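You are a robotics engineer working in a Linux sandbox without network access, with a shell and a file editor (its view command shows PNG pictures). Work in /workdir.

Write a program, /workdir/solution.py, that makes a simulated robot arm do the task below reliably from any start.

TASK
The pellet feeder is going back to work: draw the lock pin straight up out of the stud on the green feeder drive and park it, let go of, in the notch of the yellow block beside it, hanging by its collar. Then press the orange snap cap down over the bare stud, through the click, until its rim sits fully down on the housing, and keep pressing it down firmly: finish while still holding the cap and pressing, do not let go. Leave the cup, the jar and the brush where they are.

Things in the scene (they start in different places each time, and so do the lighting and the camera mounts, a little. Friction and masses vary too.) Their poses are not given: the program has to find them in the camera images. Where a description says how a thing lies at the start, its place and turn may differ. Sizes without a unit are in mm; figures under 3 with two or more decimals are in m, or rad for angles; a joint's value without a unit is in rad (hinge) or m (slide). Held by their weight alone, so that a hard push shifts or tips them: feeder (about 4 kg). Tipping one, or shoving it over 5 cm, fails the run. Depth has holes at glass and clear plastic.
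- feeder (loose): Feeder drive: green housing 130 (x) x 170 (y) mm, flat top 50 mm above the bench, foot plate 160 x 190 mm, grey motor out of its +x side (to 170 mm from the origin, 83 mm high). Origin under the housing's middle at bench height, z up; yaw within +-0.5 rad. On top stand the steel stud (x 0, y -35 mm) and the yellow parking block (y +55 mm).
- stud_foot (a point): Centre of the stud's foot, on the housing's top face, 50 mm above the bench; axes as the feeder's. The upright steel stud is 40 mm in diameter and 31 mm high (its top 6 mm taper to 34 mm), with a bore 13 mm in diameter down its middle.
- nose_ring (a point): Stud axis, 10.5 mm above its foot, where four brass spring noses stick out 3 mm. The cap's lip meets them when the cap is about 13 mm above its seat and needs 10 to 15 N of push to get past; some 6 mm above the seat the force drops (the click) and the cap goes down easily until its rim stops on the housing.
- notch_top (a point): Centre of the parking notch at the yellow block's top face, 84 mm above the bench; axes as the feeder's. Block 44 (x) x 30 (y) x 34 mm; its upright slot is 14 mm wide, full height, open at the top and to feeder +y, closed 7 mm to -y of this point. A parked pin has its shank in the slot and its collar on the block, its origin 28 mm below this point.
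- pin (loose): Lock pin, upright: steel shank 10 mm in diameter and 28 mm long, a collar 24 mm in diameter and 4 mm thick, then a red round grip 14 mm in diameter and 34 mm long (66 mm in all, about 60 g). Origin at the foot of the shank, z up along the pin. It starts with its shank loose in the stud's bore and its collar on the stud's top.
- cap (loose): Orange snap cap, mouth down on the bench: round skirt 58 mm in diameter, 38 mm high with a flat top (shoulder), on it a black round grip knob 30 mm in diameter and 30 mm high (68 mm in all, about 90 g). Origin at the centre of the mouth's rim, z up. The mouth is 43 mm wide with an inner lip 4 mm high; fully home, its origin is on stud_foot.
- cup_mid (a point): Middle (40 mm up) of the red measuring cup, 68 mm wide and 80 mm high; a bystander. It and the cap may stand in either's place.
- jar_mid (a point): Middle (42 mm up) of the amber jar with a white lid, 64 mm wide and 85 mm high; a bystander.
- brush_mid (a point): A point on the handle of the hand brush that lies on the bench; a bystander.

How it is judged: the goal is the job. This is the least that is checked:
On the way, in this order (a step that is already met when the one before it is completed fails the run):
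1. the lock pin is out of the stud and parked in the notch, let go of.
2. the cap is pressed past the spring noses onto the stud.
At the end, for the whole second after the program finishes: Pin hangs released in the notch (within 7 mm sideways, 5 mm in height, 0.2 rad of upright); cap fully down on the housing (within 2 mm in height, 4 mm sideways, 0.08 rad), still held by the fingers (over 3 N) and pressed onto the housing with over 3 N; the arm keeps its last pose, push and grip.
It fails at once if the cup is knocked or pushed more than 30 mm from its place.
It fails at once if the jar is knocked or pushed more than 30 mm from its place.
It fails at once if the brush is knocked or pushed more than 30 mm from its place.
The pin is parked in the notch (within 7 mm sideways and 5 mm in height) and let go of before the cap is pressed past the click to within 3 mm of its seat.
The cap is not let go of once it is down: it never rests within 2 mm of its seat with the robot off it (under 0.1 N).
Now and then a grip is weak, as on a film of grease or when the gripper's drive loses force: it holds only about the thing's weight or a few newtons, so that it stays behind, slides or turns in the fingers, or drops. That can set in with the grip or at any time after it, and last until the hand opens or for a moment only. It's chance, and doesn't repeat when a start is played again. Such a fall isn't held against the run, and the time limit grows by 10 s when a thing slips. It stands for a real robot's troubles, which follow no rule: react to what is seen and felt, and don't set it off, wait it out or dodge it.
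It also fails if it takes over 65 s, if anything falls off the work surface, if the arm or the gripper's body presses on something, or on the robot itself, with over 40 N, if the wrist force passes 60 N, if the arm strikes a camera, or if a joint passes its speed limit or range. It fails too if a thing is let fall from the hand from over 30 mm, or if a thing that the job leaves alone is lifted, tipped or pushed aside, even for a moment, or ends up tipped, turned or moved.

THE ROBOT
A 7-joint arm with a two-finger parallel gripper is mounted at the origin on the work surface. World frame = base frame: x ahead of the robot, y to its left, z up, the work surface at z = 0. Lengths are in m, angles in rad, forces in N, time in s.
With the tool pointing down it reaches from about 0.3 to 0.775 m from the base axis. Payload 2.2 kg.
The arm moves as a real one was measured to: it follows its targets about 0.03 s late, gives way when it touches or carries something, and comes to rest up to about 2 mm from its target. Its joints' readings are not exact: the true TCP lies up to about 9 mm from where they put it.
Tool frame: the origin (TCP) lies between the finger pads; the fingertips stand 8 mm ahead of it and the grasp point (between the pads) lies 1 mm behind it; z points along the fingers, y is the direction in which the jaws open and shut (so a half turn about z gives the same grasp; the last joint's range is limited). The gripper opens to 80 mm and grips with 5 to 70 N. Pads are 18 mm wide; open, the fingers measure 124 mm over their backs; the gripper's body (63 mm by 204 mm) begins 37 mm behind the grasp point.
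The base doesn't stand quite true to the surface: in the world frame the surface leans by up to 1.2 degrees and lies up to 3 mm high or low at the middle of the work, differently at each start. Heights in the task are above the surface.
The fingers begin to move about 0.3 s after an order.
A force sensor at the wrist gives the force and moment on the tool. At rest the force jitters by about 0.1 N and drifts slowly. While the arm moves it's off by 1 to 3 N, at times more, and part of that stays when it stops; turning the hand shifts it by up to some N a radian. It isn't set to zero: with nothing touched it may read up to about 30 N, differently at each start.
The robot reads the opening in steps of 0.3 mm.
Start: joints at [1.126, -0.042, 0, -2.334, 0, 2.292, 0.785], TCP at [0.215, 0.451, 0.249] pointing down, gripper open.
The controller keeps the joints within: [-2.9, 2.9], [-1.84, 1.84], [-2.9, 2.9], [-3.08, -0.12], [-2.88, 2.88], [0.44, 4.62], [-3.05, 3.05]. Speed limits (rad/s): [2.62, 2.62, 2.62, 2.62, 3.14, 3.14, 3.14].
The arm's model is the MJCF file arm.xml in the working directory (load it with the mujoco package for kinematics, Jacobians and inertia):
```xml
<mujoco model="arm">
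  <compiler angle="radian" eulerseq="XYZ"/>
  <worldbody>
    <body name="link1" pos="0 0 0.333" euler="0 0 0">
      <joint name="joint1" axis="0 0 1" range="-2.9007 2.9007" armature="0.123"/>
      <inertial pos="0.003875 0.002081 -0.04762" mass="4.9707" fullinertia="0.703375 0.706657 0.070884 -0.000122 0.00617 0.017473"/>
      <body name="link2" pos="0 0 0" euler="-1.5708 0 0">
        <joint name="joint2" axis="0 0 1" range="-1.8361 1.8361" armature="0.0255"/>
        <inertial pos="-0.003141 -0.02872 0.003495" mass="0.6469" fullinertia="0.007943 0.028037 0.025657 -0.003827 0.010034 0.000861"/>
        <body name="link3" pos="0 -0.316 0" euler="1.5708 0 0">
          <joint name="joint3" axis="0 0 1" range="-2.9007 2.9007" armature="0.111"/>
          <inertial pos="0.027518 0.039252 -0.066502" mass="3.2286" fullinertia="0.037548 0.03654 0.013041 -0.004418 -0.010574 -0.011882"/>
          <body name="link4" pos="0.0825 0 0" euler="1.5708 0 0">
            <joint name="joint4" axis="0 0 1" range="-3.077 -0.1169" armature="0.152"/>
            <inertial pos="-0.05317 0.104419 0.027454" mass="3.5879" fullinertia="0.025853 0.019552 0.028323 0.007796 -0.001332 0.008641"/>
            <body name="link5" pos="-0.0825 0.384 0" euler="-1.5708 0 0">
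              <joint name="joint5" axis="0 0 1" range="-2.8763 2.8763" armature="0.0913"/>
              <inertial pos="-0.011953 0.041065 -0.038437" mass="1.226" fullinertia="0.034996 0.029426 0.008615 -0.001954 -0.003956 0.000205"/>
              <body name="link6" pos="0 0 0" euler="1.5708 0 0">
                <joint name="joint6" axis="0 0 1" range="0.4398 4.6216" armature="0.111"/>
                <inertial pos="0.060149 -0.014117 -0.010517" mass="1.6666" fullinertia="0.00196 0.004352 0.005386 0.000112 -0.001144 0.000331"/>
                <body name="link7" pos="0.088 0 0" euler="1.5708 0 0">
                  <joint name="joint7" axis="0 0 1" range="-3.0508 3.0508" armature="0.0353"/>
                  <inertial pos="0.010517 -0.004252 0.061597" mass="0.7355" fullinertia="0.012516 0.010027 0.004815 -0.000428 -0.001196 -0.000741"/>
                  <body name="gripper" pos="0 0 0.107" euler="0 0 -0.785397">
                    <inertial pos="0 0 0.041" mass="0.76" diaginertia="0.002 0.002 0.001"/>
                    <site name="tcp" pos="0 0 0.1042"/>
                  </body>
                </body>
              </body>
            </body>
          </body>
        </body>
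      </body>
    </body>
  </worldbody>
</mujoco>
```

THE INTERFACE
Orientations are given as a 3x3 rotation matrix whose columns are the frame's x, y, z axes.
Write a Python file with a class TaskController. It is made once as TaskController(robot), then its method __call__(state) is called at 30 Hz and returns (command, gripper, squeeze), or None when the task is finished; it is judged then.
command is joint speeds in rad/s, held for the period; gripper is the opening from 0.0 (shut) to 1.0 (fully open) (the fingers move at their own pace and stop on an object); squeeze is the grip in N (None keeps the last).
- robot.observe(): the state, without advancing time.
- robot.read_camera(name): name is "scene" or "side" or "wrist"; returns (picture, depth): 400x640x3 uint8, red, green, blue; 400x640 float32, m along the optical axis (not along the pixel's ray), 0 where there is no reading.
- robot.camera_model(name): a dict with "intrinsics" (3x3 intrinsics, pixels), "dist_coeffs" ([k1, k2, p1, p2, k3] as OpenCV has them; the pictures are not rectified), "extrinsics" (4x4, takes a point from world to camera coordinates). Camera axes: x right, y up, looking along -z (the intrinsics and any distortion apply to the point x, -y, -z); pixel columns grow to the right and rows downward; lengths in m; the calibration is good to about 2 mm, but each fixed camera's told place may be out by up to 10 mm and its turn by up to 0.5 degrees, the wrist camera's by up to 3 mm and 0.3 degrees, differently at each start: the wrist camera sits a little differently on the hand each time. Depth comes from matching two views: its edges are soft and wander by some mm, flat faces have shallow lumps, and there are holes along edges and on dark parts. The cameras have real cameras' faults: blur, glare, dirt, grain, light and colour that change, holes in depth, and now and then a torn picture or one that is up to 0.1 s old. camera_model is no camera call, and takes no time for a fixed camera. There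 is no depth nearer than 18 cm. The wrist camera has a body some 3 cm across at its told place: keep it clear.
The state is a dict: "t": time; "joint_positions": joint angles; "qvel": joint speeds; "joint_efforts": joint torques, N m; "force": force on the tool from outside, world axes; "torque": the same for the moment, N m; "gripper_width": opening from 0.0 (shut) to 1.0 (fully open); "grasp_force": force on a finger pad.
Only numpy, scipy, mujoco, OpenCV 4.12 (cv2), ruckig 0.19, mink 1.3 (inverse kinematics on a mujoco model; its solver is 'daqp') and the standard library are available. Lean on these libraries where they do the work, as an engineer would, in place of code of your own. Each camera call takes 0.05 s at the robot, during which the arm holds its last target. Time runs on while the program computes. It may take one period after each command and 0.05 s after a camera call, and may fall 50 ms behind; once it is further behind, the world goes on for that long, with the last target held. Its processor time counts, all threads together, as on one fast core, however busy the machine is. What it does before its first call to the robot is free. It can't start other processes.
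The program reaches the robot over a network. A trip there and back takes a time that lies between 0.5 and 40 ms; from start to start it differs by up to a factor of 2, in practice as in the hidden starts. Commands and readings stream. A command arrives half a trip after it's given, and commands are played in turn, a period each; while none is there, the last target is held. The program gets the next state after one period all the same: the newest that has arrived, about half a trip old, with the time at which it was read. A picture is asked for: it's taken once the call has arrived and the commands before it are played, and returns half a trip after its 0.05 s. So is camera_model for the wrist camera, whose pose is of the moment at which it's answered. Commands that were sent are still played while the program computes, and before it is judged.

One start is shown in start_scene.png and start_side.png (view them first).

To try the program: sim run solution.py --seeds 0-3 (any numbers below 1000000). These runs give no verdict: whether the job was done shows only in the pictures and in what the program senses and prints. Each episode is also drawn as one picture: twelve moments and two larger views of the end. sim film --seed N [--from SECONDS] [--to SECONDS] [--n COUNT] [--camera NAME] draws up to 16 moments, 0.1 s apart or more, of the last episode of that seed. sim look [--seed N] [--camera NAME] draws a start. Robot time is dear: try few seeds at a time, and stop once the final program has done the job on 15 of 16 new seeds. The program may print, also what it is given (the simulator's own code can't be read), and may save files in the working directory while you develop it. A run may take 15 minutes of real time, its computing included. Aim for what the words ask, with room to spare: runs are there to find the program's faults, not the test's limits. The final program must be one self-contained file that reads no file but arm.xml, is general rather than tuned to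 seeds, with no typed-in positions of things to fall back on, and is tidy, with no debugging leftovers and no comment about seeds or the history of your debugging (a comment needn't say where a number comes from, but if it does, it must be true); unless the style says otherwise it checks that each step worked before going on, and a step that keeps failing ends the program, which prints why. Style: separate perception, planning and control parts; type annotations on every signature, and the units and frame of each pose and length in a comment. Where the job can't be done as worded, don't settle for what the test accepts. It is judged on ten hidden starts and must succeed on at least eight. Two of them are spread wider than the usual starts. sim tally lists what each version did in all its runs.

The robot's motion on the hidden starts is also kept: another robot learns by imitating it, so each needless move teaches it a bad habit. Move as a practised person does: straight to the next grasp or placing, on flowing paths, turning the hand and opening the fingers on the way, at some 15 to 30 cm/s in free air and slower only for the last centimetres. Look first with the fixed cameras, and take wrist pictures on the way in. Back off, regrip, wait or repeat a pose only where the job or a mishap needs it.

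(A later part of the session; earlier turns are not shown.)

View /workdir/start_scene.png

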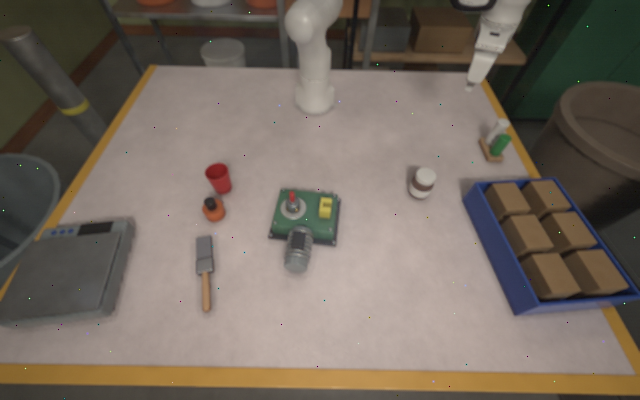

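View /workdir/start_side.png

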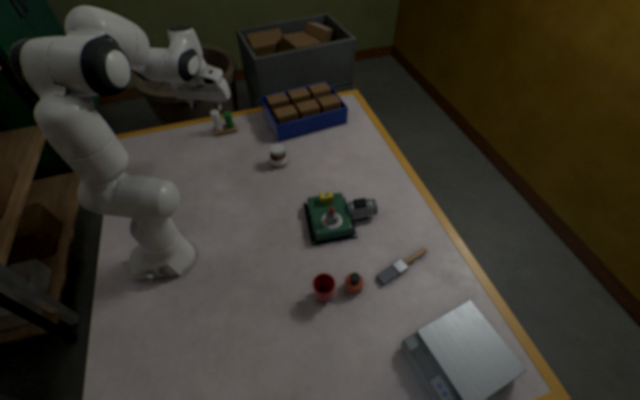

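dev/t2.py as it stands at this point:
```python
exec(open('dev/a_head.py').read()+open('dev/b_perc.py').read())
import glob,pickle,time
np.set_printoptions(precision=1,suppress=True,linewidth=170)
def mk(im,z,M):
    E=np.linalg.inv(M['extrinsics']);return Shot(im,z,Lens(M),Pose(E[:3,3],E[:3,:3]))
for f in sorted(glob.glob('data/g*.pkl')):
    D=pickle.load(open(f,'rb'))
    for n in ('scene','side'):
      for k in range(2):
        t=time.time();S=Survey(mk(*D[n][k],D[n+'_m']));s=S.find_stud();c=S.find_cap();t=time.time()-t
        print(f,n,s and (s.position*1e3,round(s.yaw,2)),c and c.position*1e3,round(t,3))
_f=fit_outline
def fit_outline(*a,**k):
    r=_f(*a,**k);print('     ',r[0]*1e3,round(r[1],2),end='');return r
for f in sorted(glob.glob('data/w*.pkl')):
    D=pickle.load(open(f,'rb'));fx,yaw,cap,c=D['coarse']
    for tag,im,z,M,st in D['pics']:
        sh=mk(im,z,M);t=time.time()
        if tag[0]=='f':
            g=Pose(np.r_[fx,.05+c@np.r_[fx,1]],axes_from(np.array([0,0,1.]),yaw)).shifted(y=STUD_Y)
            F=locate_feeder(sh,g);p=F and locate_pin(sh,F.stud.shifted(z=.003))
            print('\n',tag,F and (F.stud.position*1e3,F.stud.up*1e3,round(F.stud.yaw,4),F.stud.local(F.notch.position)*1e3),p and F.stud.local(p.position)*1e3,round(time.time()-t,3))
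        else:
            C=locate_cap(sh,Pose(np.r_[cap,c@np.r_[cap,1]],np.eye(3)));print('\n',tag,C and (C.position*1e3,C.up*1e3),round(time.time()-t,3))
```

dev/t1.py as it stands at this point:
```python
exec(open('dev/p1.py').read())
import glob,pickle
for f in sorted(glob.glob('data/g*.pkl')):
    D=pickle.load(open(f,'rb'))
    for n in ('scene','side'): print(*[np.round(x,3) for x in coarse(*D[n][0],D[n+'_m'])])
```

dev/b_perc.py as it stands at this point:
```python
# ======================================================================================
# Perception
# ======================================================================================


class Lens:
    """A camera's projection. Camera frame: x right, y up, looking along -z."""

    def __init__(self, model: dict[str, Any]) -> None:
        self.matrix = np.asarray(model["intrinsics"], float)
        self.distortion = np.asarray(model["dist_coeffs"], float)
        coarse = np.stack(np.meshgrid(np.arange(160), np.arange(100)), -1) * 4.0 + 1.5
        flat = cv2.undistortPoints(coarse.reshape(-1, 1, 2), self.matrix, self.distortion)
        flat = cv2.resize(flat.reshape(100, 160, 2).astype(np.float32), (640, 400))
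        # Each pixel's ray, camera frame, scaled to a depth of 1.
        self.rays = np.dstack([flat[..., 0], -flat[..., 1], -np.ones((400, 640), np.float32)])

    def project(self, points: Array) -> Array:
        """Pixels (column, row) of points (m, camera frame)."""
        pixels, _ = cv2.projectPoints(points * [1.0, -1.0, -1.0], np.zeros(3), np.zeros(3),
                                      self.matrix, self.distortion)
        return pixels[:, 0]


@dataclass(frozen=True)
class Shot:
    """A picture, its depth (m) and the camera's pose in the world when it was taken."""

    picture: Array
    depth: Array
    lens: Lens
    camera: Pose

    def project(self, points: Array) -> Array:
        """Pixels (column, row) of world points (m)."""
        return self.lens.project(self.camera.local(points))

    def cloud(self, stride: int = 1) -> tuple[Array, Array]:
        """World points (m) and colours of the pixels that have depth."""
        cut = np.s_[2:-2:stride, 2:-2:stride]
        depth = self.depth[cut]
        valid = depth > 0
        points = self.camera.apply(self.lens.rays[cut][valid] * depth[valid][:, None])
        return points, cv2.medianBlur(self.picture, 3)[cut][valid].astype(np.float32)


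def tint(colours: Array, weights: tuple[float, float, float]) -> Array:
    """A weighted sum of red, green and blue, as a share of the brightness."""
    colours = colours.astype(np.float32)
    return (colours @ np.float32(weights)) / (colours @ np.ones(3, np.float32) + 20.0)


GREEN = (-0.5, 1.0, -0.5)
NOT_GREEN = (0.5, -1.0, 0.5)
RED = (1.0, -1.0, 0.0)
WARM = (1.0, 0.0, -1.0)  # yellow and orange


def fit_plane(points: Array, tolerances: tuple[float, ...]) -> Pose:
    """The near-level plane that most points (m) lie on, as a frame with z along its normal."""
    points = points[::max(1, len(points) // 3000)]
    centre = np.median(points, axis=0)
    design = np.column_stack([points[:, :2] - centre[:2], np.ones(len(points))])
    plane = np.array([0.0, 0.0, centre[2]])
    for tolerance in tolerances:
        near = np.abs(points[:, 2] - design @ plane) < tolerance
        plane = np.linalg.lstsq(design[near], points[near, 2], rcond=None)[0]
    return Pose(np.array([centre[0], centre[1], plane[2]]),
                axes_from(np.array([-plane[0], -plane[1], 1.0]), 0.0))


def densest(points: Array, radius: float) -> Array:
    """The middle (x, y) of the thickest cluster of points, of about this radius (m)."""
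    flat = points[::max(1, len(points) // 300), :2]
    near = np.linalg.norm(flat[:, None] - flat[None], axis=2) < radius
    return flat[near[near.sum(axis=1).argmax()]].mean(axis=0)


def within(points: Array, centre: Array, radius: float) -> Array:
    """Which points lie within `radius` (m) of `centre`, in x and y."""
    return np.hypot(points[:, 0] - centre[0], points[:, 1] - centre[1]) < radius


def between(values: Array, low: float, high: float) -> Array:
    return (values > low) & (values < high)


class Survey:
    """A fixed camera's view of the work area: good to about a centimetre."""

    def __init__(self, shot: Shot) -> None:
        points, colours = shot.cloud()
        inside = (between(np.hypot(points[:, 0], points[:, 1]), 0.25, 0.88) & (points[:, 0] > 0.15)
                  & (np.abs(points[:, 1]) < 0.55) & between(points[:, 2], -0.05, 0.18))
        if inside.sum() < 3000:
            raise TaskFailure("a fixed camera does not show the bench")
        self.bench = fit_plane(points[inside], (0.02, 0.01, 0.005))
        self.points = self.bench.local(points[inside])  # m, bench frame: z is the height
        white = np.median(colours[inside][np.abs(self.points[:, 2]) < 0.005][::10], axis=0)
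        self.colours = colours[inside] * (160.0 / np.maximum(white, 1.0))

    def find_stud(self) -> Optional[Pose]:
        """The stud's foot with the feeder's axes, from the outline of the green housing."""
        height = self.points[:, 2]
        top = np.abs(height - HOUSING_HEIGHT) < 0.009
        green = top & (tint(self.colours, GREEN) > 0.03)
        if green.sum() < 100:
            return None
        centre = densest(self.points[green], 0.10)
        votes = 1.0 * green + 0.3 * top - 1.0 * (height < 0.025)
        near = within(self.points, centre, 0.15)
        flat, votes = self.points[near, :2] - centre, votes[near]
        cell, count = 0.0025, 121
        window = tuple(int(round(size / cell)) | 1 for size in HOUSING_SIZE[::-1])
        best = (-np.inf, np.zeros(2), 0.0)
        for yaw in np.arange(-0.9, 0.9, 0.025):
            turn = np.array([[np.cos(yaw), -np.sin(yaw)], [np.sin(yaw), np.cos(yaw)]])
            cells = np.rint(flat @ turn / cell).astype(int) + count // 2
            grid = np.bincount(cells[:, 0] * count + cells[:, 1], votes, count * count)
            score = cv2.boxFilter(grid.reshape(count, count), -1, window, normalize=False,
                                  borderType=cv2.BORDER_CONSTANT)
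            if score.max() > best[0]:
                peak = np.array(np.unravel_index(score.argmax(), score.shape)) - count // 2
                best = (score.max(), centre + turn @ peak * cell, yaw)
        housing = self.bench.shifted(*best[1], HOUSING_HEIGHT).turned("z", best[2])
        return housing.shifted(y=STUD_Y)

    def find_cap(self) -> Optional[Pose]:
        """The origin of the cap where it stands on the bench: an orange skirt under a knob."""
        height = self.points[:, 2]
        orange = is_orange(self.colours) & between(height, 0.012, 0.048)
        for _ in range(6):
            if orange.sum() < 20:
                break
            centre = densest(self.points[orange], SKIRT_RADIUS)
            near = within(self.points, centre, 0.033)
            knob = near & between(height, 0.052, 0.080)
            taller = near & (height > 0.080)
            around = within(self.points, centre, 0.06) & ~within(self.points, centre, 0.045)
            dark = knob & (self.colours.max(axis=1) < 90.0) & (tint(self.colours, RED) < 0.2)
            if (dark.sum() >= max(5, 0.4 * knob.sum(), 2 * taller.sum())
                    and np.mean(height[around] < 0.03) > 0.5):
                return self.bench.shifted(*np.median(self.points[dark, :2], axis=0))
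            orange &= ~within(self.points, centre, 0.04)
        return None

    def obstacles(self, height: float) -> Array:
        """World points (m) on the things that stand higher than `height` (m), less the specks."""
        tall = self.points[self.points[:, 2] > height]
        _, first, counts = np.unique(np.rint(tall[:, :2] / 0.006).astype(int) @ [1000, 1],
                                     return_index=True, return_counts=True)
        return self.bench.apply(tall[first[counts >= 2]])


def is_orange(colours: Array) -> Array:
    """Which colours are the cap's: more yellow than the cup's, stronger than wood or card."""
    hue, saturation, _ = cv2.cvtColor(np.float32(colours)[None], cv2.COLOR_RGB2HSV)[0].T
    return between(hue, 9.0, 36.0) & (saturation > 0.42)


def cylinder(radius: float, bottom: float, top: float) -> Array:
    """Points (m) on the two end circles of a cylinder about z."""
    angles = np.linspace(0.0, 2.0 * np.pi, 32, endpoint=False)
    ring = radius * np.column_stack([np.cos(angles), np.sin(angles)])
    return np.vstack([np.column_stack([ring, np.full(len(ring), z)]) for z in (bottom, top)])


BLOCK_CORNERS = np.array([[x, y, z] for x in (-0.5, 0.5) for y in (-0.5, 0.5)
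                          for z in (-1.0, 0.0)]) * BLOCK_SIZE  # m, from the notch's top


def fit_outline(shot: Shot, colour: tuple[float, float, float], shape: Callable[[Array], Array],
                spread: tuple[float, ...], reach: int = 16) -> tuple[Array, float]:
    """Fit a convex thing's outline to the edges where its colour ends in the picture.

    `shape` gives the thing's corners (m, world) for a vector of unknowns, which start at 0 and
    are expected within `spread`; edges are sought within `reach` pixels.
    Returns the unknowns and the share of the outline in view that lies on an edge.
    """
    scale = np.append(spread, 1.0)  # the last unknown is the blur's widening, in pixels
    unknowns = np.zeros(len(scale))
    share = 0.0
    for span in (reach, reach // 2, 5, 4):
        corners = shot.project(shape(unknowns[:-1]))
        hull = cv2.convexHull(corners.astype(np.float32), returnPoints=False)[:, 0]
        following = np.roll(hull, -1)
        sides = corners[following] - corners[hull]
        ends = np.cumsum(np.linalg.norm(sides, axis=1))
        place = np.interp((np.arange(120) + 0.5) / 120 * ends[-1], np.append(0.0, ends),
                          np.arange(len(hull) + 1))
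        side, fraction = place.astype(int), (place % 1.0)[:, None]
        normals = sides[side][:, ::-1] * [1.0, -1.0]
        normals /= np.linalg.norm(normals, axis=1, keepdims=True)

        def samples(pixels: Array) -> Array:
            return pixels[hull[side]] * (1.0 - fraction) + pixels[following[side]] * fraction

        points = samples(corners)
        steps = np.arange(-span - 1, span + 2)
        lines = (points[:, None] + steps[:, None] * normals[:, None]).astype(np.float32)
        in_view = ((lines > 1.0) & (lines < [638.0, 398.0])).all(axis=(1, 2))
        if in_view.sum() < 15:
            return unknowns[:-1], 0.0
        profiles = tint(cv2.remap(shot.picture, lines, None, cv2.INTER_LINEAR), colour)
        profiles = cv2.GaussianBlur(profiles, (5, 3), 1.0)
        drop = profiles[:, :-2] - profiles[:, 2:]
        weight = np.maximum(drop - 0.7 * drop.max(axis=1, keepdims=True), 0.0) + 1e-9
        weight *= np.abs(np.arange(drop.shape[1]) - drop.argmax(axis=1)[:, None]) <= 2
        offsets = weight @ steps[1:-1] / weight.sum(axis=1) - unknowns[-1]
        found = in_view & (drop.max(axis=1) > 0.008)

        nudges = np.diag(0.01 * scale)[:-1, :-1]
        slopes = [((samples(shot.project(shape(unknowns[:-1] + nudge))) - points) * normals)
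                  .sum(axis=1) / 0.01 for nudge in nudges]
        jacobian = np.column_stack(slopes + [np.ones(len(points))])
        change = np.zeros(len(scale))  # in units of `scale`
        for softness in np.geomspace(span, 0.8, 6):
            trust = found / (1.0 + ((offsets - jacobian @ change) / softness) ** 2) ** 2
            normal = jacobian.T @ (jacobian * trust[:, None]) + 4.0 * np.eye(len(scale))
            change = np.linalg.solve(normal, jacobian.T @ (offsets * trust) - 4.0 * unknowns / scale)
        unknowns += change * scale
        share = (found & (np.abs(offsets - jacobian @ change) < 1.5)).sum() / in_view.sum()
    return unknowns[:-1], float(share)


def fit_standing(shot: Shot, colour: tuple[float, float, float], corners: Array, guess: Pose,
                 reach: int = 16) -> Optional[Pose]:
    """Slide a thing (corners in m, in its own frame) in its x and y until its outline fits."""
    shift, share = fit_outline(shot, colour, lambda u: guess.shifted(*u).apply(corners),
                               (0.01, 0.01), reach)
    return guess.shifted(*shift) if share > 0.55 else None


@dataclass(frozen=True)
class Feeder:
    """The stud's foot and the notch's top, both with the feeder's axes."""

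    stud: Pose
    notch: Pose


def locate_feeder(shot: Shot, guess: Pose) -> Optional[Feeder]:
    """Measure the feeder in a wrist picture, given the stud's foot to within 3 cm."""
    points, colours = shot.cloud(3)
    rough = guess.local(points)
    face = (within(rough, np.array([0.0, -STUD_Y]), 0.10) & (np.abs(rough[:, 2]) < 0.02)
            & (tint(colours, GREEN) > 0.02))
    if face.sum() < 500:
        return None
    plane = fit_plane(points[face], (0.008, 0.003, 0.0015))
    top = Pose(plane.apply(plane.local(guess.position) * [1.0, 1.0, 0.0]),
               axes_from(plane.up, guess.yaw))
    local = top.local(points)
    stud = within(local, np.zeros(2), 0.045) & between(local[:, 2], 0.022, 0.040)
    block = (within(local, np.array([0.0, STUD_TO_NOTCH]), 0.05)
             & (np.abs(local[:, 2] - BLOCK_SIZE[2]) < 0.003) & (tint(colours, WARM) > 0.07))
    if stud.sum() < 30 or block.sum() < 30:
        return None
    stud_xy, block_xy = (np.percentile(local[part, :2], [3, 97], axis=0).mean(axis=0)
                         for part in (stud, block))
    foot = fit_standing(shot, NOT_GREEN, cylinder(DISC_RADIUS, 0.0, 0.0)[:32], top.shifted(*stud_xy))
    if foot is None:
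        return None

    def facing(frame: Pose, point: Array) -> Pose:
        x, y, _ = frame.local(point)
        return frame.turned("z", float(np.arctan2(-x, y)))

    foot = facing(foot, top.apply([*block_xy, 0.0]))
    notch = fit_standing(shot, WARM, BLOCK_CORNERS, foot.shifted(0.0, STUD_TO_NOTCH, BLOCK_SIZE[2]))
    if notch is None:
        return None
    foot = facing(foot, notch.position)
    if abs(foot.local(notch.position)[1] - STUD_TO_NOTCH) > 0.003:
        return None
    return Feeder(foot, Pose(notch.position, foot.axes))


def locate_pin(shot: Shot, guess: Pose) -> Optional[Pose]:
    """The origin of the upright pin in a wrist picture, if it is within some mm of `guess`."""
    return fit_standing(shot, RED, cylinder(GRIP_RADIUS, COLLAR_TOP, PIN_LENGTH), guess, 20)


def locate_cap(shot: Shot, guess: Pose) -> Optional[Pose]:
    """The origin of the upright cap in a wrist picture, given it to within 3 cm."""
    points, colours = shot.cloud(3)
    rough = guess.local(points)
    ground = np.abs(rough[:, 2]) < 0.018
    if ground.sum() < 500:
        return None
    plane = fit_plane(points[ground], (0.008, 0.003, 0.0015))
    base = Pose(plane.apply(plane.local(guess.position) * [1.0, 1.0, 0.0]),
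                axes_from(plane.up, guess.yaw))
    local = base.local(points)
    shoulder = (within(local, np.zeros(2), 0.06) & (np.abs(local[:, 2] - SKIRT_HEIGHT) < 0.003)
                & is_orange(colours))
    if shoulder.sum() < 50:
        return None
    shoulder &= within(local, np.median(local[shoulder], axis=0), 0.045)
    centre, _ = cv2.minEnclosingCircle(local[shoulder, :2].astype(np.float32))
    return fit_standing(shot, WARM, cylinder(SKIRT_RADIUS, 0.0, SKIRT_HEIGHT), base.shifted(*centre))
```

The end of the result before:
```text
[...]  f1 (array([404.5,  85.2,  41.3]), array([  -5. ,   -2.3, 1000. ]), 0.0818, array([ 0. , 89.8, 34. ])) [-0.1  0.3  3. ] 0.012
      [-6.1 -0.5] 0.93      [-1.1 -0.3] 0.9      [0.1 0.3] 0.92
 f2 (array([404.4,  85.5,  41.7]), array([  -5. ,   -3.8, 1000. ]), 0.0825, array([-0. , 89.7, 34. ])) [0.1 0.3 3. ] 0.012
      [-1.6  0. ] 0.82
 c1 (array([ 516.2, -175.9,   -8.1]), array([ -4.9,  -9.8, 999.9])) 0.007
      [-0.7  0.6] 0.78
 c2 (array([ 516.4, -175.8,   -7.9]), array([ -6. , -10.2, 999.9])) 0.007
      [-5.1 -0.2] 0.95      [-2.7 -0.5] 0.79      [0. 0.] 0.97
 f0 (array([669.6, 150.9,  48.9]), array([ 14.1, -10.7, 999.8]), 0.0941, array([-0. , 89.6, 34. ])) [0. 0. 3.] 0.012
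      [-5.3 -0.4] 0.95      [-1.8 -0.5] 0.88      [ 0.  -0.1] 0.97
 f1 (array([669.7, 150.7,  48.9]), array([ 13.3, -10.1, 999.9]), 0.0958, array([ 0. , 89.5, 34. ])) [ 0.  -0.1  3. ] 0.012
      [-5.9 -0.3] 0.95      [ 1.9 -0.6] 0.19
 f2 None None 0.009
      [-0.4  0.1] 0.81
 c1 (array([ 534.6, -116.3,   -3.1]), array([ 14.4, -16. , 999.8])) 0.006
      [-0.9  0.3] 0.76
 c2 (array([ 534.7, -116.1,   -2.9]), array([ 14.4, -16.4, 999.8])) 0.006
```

```bash
cd /workdir; cat > dev/t3.py <<'E'
exec(open('dev/a_head.py').read()+open('dev/b_perc.py').read())
import glob,pickle,time
np.set_printoptions(precision=2,suppress=True,linewidth=190)
def mk(im,z,M):
    E=np.linalg.inv(M['extrinsics']);return Shot(im,z,Lens(M),Pose(E[:3,3],E[:3,:3]))
for f in sorted(glob.glob('data/g*.pkl')):
    D=pickle.load(open(f,'rb'))
    for n in ('scene','side'):
        S=Survey(mk(*D[n][0],D[n+'_m']));P=S.points;h=P[:,2]
        m=between(h,.05,.1)&(P[:,1]+S.bench.position[1]<-.085)&(P[:,1]+S.bench.position[1]>-.36)&(P[:,0]+S.bench.position[0]<.78)
        for i in range(2):
            c=densest(P[m],.045);m&=~within(P,c,.055)
            near=within(P,c,.036);hsv=cv2.cvtColor(np.float32(S.colours)[None],cv2.COLOR_RGB2HSV)[0];hsv[:,0]=(hsv[:,0]+180)%360-180
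            sk=near&between(h,.012,.045);kn=near&(h>.052)
            if sk.sum()==0: continue
            print(f[5:7],n[:4],S.bench.apply([*c,0])[:2],'skirt',sk.sum(),np.percentile(hsv[sk,0],[25,50,75]),np.median(hsv[sk,1:],0),'knob',kn.sum(),np.median(hsv[kn],0),'top',np.percentile(h[kn],[50,90])*1e3,'r',np.percentile(np.linalg.norm(P[kn,:2]-c,axis=1),[50,90])*1e3)
E
OMP_NUM_THREADS=1 python dev/t3.py
```

```text
g0 scen [ 0.43 -0.2 ] skirt 184 [2.78 3.51 4.69] [  0.6  103.07] knob 263 [  2.51   0.61 105.03] top [65.11 72.68] r [29.88 34.03]
g0 scen [ 0.69 -0.11] skirt 307 [21.86 23.1  23.56] [  0.58 134.48] knob 113 [18.9   0.26 78.53] top [66.26 69.29] r [10.97 15.22]
g0 side [ 0.46 -0.18] skirt 111 [-1.08  0.    0.  ] [ 1.   54.15] knob 123 [ 0.86  0.77 62.36] top [61.39 68.54] r [19.63 29.5 ]
g0 side [ 0.7  -0.11] skirt 176 [17.53 19.65 20.57] [  0.59 103.38] knob 55 [10.6   0.04 60.3 ] top [63.02 69.69] r [ 9.86 16.47]
g1 scen [ 0.56 -0.18] skirt 257 [-2.28 -0.98 -0.23] [ 0.68 87.27] knob 208 [ -0.65   0.48 100.61] top [64.05 73.02] r [29.04 34.92]
g1 scen [ 0.52 -0.27] skirt 293 [14.57 16.48 17.93] [ 0.51 95.76] knob 99 [-6.93  0.1  42.5 ] top [65.32 68.6 ] r [11.6  15.67]
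g1 side [ 0.56 -0.18] skirt 191 [-0.21  0.    0.13] [ 0.77 82.76] knob 187 [ 0.    0.63 86.9 ] top [62.83 69.17] r [29.94 34.45]
g1 side [ 0.52 -0.27] skirt 218 [15.44 17.45 19.16] [  0.6 100. ] knob 39 [20.09  0.43 48.28] top [60.05 65.9 ] r [12.16 14.68]
g2 scen [ 0.5  -0.32] skirt 210 [-0.95 -0.41 -0.15] [  0.61 114.55] knob 284 [ -0.69   0.62 120.  ] top [64.07 71.15] r [29.31 34.38]
g2 scen [ 0.53 -0.17] skirt 251 [17.78 19.9  20.62] [  0.6  144.55] knob 76 [-3.2   0.26 61.36] top [64.59 68.41] r [ 9.43 14.86]
g2 side [ 0.51 -0.3 ] skirt 142 [0. 0. 0.] [ 1.   51.32] knob 150 [ 2.55  0.82 75.47] top [62.73 70.65] r [18.31 31.61]
g2 side [ 0.53 -0.18] skirt 220 [16.85 19.98 21.26] [  0.73 107.17] knob 58 [26.26  0.17 59.62] top [61.26 65.35] r [10.6  14.55]
g3 scen [ 0.39 -0.15] skirt 178 [-4.23  0.05  4.95] [ 0.56 93.73] knob 231 [ 0.22  0.59 94.67] top [65.08 71.28] r [30.66 33.72]
g3 scen [ 0.54 -0.12] skirt 252 [17.4  19.22 21.21] [  0.51 142.96] knob 95 [ 3.6   0.16 67.37] top [65.5  69.08] r [10.77 15.59]
g3 side [ 0.4  -0.14] skirt 124 [0.   0.   0.66] [ 1.   72.26] knob 118 [ 1.25  0.74 86.88] top [63.26 69.75] r [21.35 33.4 ]
g3 side [ 0.54 -0.12] skirt 191 [18.09 20.3  21.25] [  0.61 123.01] knob 64 [12.39  0.09 57.63] top [62.91 71.24] r [10.57 15.64]
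g4 scen [ 0.6  -0.16] skirt 271 [0.11 2.03 3.08] [ 0.64 83.16] knob 282 [ 1.37  0.49 96.84] top [64.97 71.53] r [30.77 34.26]
g4 scen [ 0.42 -0.12] skirt 227 [15.6  17.17 17.89] [  0.41 122.11] knob 77 [ 25.98   0.06 102.11] top [64.3  68.49] r [11.15 15.33]
g4 side [ 0.6  -0.15] skirt 126 [0.   0.   2.83] [ 1.   73.45] knob 131 [ 3.84  1.   97.45] top [63.02 70.98] r [26.11 34.16]
g4 side [ 0.41 -0.13] skirt 196 [22.3  23.66 25.02] [  0.82 128.  ] knob 69 [22.87  0.88 59.64] top [62.19 66.68] r [11.12 17.57]
g5 scen [ 0.44 -0.17] skirt 214 [-4.13 -0.2   3.38] [ 0.58 89.13] knob 215 [ 1.25  0.64 97.72] top [64.63 70.28] r [29.47 32.26]
g5 scen [ 0.59 -0.23] skirt 265 [15.04 18.11 19.73] [  0.58 124.56] knob 95 [18.73  0.18 54.57] top [64.65 68.25] r [10.13 14.62]
g5 side [ 0.44 -0.15] skirt 130 [-0.62  0.41  1.93] [ 0.89 79.37] knob 123 [ 1.93  0.59 92.6 ] top [63.73 70.65] r [19.76 29.4 ]
g5 side [ 0.57 -0.24] skirt 203 [16.43 17.4  18.32] [  0.6  125.35] knob 62 [21.95  0.22 55.43] top [61.22 65.12] r [ 9.84 13.69]
g6 scen [ 0.51 -0.3 ] skirt 233 [-3.48 -0.58  2.1 ] [ 0.51 97.94] knob 288 [ -1.41   0.55 102.79] top [64.98 71.4 ] r [30.42 33.88]
g6 scen [ 0.68 -0.17] skirt 310 [17.23 19.25 21.62] [  0.47 112.97] knob 124 [16.62  0.08 58.56] top [66.02 68.95] r [11.04 14.29]
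g6 side [ 0.52 -0.27] skirt 139 [0.   0.   3.07] [ 1.   70.84] knob 140 [  2.42   0.82 106.26] top [62.03 69.36] r [19.53 31.18]
g6 side [ 0.68 -0.17] skirt 170 [20.04 21.77 22.49] [  0.7  109.31] knob 48 [18.29  0.24 34.2 ] top [60.39 69.52] r [10.63 15.34]
g7 scen [ 0.4  -0.26] skirt 195 [-0.94 -0.83 -0.26] [  0.65 127.38] knob 279 [ -0.9    0.66 125.83] top [65.8  72.66] r [29.8  34.26]
g7 scen [ 0.62 -0.13] skirt 273 [18.63 20.5  20.97] [  0.6  144.47] knob 124 [-4.12  0.1  48.16] top [65.97 68.77] r [11.99 16.7 ]
g7 side [ 0.41 -0.24] skirt 144 [ 7.36 10.8  11.72] [ 0.82 85.49] knob 130 [10.04  0.7  98.88] top [62.34 69.34] r [20.71 31.31]
g7 side [ 0.61 -0.13] skirt 177 [27.26 28.26 29.8 ] [  0.55 127.04] knob 66 [40.96  0.31 88.58] top [62.6  71.41] r [10.01 16.25]
```

```bash
cd /workdir; python - <<'E'
s=open('dev/b_perc.py').read()
a=s.index('    def find_cap(self)');b=s.index('    def obstacles')
s=s[:a]+'''    def find_cap(self) -> Optional[Pose]:
        """The origin of the cap where it stands: a narrow knob on a warm-coloured skirt."""
        height = self.points[:, 2]
        best: tuple[float, Optional[Pose]] = (0.0, None)
        for knob in clusters(self.points[height > 0.053], 0.005, 12):
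            centre = np.median(knob[:, :2], axis=0)
            if (np.mean(within(knob, centre, KNOB_RADIUS + 0.006)) < 0.8
                    or abs(np.percentile(knob[:, 2], 90) - CAP_HEIGHT) > 0.010):
                continue
            skirt = within(self.points, centre, SKIRT_RADIUS + 0.005) & between(height, 0.012, 0.045)
            around = within(self.points, centre, 0.06) & ~within(self.points, centre, 0.04)
            if skirt.sum() < 40 or np.mean(height[around] < 0.03) < 0.5:
                continue
            warmth = float(np.median(tint(self.colours[skirt], WARM)))
            if warmth > max(0.06, best[0]):
                best = (warmth, self.bench.shifted(*centre))
        return best[1]

'''+s[b:]
a=s.index('def is_orange');b=s.index('def cylinder')
s=s[:a]+s[b:]
s=s.replace('''def densest(points: Array, radius: float) -> Array:
    """The middle (x, y) of the thickest cluster of points, of about this radius (m)."""
    flat = points[::max(1, len(points) // 300), :2]
    near = np.linalg.norm(flat[:, None] - flat[None], axis=2) < radius
    return flat[near[near.sum(axis=1).argmax()]].mean(axis=0)
''','''def clusters(points: Array, cell: float, least: int) -> list[Array]:
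    """Groups of at least `least` points that touch on an x-y grid of `cell` (m), largest first."""
    if len(points) < least:
        return []
    rows, columns = ((points[:, :2] - points[:, :2].min(axis=0)) / cell).astype(int).T
    grid = np.zeros((rows.max() + 1, columns.max() + 1), np.uint8)
    grid[rows, columns] = 1
    labels = cv2.connectedComponents(grid)[1][rows, columns]
    sizes = np.bincount(labels)
    return [points[labels == label] for label in np.argsort(-sizes) if sizes[label] >= least]
''')
s=s.replace('''        green = top & (tint(self.colours, GREEN) > 0.03)
        if green.sum() < 100:
            return None
        centre = densest(self.points[green], 0.10)
''','''        green = top & (tint(self.colours, GREEN) > 0.015)
        patches = clusters(self.points[green], 0.008, 150)
        if not patches:
            return None
        centre = max(patches, key=len)[:, :2].mean(axis=0)
'''.replace('max(patches, key=len)','patches[0]'))
a=s.index('    shoulder = (within');b=s.index('    return fit_standing(shot, WARM, cyl')
s=s[:a]+'''    level = (within(local, np.zeros(2), 0.065) & (np.abs(local[:, 2] - SKIRT_HEIGHT) < 0.0025)
             & (tint(colours, WARM) > 0.06))
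    shoulders = clusters(local[level], 0.002, 150)
    if not shoulders:
        return None
    centre, _ = cv2.minEnclosingCircle(shoulders[0][:, :2].astype(np.float32))
'''+s[b:]
s=s.replace("between(local[:, 2], 0.022, 0.040)","between(local[:, 2], 0.028, 0.040)")
s=s.replace('''    foot = fit_standing(shot, NOT_GREEN, cylinder(DISC_RADIUS, 0.0, 0.0)[:32], top.shifted(*stud_xy))
''','''    foot = fit_standing(shot, NOT_GREEN, cylinder(DISC_RADIUS, 0.0, 0.0)[:32],
                        top.shifted(*stud_xy), 24)
''')
s=s.replace('''        share = (found &''','''        global _M;_M=unknowns[-1]
        share = (found &''') if 0 else s
open('dev/b_perc.py','w').write(s)
t=open('dev/t2.py').read().replace("open('dev/b_perc.py').read())","open('dev/b_perc.py').read().replace('return unknowns[:-1], float(share)','print(\" m\",round(unknowns[-1],1),end=\"\");return unknowns[:-1], float(share)'))")
open('dev/t2.py','w').write(t)
E
OMP_NUM_THREADS=1 python dev/t2.py
```

```text
data/g0_591.pkl scene (array([432.2, 155.4,  46.3]), -0.4) [ 689.2 -109.4   -8.7] 0.042
data/g0_591.pkl scene (array([432.1, 155.3,  46.3]), -0.4) [ 689.4 -107.8   -8.6] 0.028
data/g0_591.pkl side (array([449.2, 162.1,  52.5]), -0.35) [ 701.5 -111.9   -0. ] 0.026
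data/g0_591.pkl side (array([448.5, 160.1,  52.7]), -0.43) [ 699.  -113.3    0.2] 0.029
data/g1_2264.pkl scene (array([564.7,  32.1,  42.4]), 0.45) [ 527.  -266.5   -8. ] 0.033
data/g1_2264.pkl scene (array([564.9,  31.8,  42.3]), 0.45) [ 525.6 -268.4   -8.1] 0.041
data/g1_2264.pkl side (array([565.2,  30. ,  46. ]), 0.4) [ 517.3 -272.5   -2.3] 0.031
data/g1_2264.pkl side (array([568.1,  27.4,  46. ]), 0.43) [ 517.6 -277.2   -2.2] 0.033
data/g2_7172.pkl scene (array([410. ,  89.8,  44.2]), 0.05) [ 531.2 -173.7   -3.9] 0.04
data/g2_7172.pkl scene (array([411.6,  89.5,  44.4]), 0.1) [ 530.7 -173.    -3.8] 0.032
data/g2_7172.pkl side (array([419.9,  88.2,  38.6]), 0.08) [ 528.5 -180.7   -8.6] 0.028
data/g2_7172.pkl side (array([418.4,  91. ,  38.3]), 0.05) [ 527.7 -180.9   -8.7] 0.029
data/g3_7905.pkl scene (array([670. , 154. ,  58.2]), 0.08) [ 541.3 -118.2    4.4] 0.034
data/g3_7905.pkl scene (array([670.3, 153.9,  58.2]), 0.1) [ 540.1 -118.6    4.4] 0.035
data/g3_7905.pkl side (array([676.7, 158.6,  49.9]), 0.1) [ 534.7 -120.7   -3.1] 0.031
data/g3_7905.pkl side (array([675.6, 155.7,  49.7]), 0.1) [ 536.6 -118.7   -3.2] 0.029
data/g4_17865.pkl scene (array([599.7, 186.5,  58.6]), -0.43) [ 418.9 -118.3   12.5] 0.039
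data/g4_17865.pkl scene (array([601. , 185.5,  58.7]), -0.4) [ 418.5 -117.5   12.4] 0.036
data/g4_17865.pkl side (array([598.6, 184.2,  53.6]), -0.45) [ 412.1 -129.9    6.4] 0.032
data/g4_17865.pkl side (array([598.6, 184.7,  53.3]), -0.5) [ 410.1 -129.2    6.3] 0.029
data/g5_3479.pkl scene (array([615.7, -20.3,  51.4]), -0.2) [ 586.1 -233.2   -1.4] 0.038
data/g5_3479.pkl scene (array([615.6, -19.7,  51.4]), -0.2) [ 584.9 -234.    -1.5] 0.036
data/g5_3479.pkl side (array([617.1, -13.4,  54. ]), -0.2) [ 572.6 -237.7   -0.9] 0.031
data/g5_3479.pkl side (array([614.2, -13. ,  53.8]), -0.22) [ 573.6 -238.5   -1.1] 0.032
data/g6_7935.pkl scene (array([568.2,  16.6,  56.5]), -0.12) [ 682.7 -169.9    4.4] 0.036
data/g6_7935.pkl scene (array([569.2,  17.8,  56.6]), -0.12) [ 683.1 -168.8    4.5] 0.035
data/g6_7935.pkl side (array([571.8,  28.8,  50.6]), -0.15) [ 675.5 -170.1   -0.7] 0.029
data/g6_7935.pkl side (array([574.2,  28.4,  50.5]), -0.1) [ 677.7 -167.6   -0.7] 0.03
data/g7_4250.pkl scene (array([659. , 103.2,  55.3]), -0.23) [ 618.1 -123.9    0.8] 0.035
data/g7_4250.pkl scene (array([657.8, 103.8,  55.2]), -0.25) [ 620.2 -128.6    0.7] 0.036
data/g7_4250.pkl side (array([660.5, 107. ,  57.6]), -0.23) [ 612.6 -134.     3.3] 0.029
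data/g7_4250.pkl side (array([660.1, 103.2,  57.3]), -0.23) [ 613.8 -133.8    3. ] 0.031
 m 2.8      [-4.7 -0.3] 0.97 m -0.9      [-1.  -0.5] 0.89 m -1.6      [0.2 0.2] 0.95
 f0 (array([557.2,  32.1,  44.5]), array([ 32.4,   3.5, 999.5]), 0.4478, array([ 0. , 89.5, 34. ])) [0.2 0.2 3. ] 0.012
 m 2.8      [-5.5 -0.3] 0.96 m -0.9      [-1.3 -0.5] 0.88 m -1.5      [0.2 0.1] 0.94
 f1 (array([557.2,  31.9,  44.5]), array([ 32. ,   3.8, 999.5]), 0.4473, array([-0. , 89.5, 34. ])) [0.2 0.1 3. ] 0.012
 m 3.2      [-4.9 -0.3] 0.92 m -1.2      [-0.9 -0.2] 0.89 m -1.6      [0.4 0.2] 0.84
 f2 (array([557.4,  32.3,  44.7]), array([ 31.7,   2.9, 999.5]), 0.4476, array([-0. , 89.8, 34. ])) [0.4 0.2 3. ] 0.012
 m -2.4      [-0.1 -0.1] 0.82
 c1 (array([ 512.2, -263.7,   -4. ]), array([ 30.4,  -3.2, 999.5])) 0.007
 m -2.6      [-0.7  0.2] 0.76
 c2 (array([ 512.5, -263.5,   -3.9]), array([ 30.7,  -3.9, 999.5])) 0.007
 m 2.9      [-4.7  0.1] 0.96 m -1.0      [-1.2 -0.5] 0.98 m -1.5      [0.2 0.2] 0.99
 f0 (array([429.1, 146.8,  45.7]), array([   8.3,   -4.2, 1000. ]), -0.4097, array([ 0. , 89.5, 34. ])) [0.2 0.2 3. ] 0.012
 m 2.9      [-4.6 -0.7] 0.96 m -1.0      [-1.  -0.5] 1.0 m -1.5      [0.2 0.1] 0.99
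 f1 (array([429.2, 146.7,  45.7]), array([   8.4,   -4.3, 1000. ]), -0.4096, array([ 0. , 89.5, 34. ])) [0.2 0.1 3. ] 0.013
 m 3.2      [-4.8 -0.3] 0.93 m -1.3      [ 3.  -0.8] 0.7 m -1.6      [0.5 0.2] 0.82
 f2 (array([429. , 147.2,  46. ]), array([  9. ,  -5.6, 999.9]), -0.4102, array([ 0. , 89.3, 34. ])) [0.5 0.2 3. ] 0.013
 m -2.4      [-0.4  0.1] 0.82
 c1 (array([ 682.9, -118.6,   -7.8]), array([  8.2, -10.6, 999.9])) 0.007
 m -2.7      [-0.4  0.3] 0.77
 c2 (array([ 683.1, -118.2,   -7.8]), array([  8.5, -10.7, 999.9])) 0.007
 m 3.0      [-4.4  0.2] 0.94 m -0.4      [-1.4 -0.2] 0.89 m -2.0      [-0.   0.3] 1.0
 f0 (array([404.4,  85.3,  41.3]), array([  -6.2,   -2.6, 1000. ]), 0.0815, array([-0. , 89.8, 34. ])) [-0.   0.3  3. ] 0.012
 m 2.9      [-4.2 -0.6] 0.94 m -0.4      [-1.4 -0.2] 0.91 m -2.0      [-0.1  0.3] 0.97
 f1 (array([404.5,  85.2,  41.3]), array([  -5. ,   -2.3, 1000. ]), 0.0818, array([ 0. , 89.8, 34. ])) [-0.1  0.3  3. ] 0.012
 m 3.2      [-5.3 -0.4] 0.93 m -0.8      [-1.1 -0.3] 0.9 m -2.0      [0.1 0.3] 0.92
 f2 (array([404.4,  85.5,  41.7]), array([  -5. ,   -3.8, 1000. ]), 0.0826, array([-0. , 89.7, 34. ])) [0.1 0.3 3. ] 0.012
 m -2.2      [-0.6 -0.1] 0.82
 c1 (array([ 516.2, -175.9,   -8.1]), array([ -4.9,  -9.8, 999.9])) 0.007
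 m -2.4      [-0.8  0.1] 0.78
 c2 (array([ 516.4, -175.8,   -7.9]), array([ -6. , -10.2, 999.9])) 0.007
 m 3.2      [-4.1 -0.6] 0.95 m -0.6      [-2.7 -0.5] 0.79 m -1.7      [0. 0.] 0.97
 f0 (array([669.6, 150.9,  48.9]), array([ 14.1, -10.7, 999.8]), 0.0941, array([ 0. , 89.6, 34. ])) [0. 0. 3.] 0.012
 m 3.2      [-4.5 -0.7] 0.95 m -0.8      [-1.8 -0.5] 0.88 m -1.7      [ 0.  -0.1] 0.97
 f1 (array([669.6, 150.7,  48.9]), array([ 13.3, -10.1, 999.9]), 0.0958, array([-0. , 89.5, 34. ])) [ 0.  -0.1  3. ] 0.017
 m 3.4      [-4.6 -0.4] 0.96 m -0.3      [ 2.  -0.7] 0.19
 f2 None None 0.008
 m -2.3      [ 0.  -0.3] 0.81
 c1 (array([ 534.6, -116.3,   -3.1]), array([ 14.4, -16. , 999.8])) 0.006
 m -2.6      [-0.4  0.3] 0.76
 c2 (array([ 534.7, -116.1,   -2.9]), array([ 14.4, -16.4, 999.8])) 0.006
```

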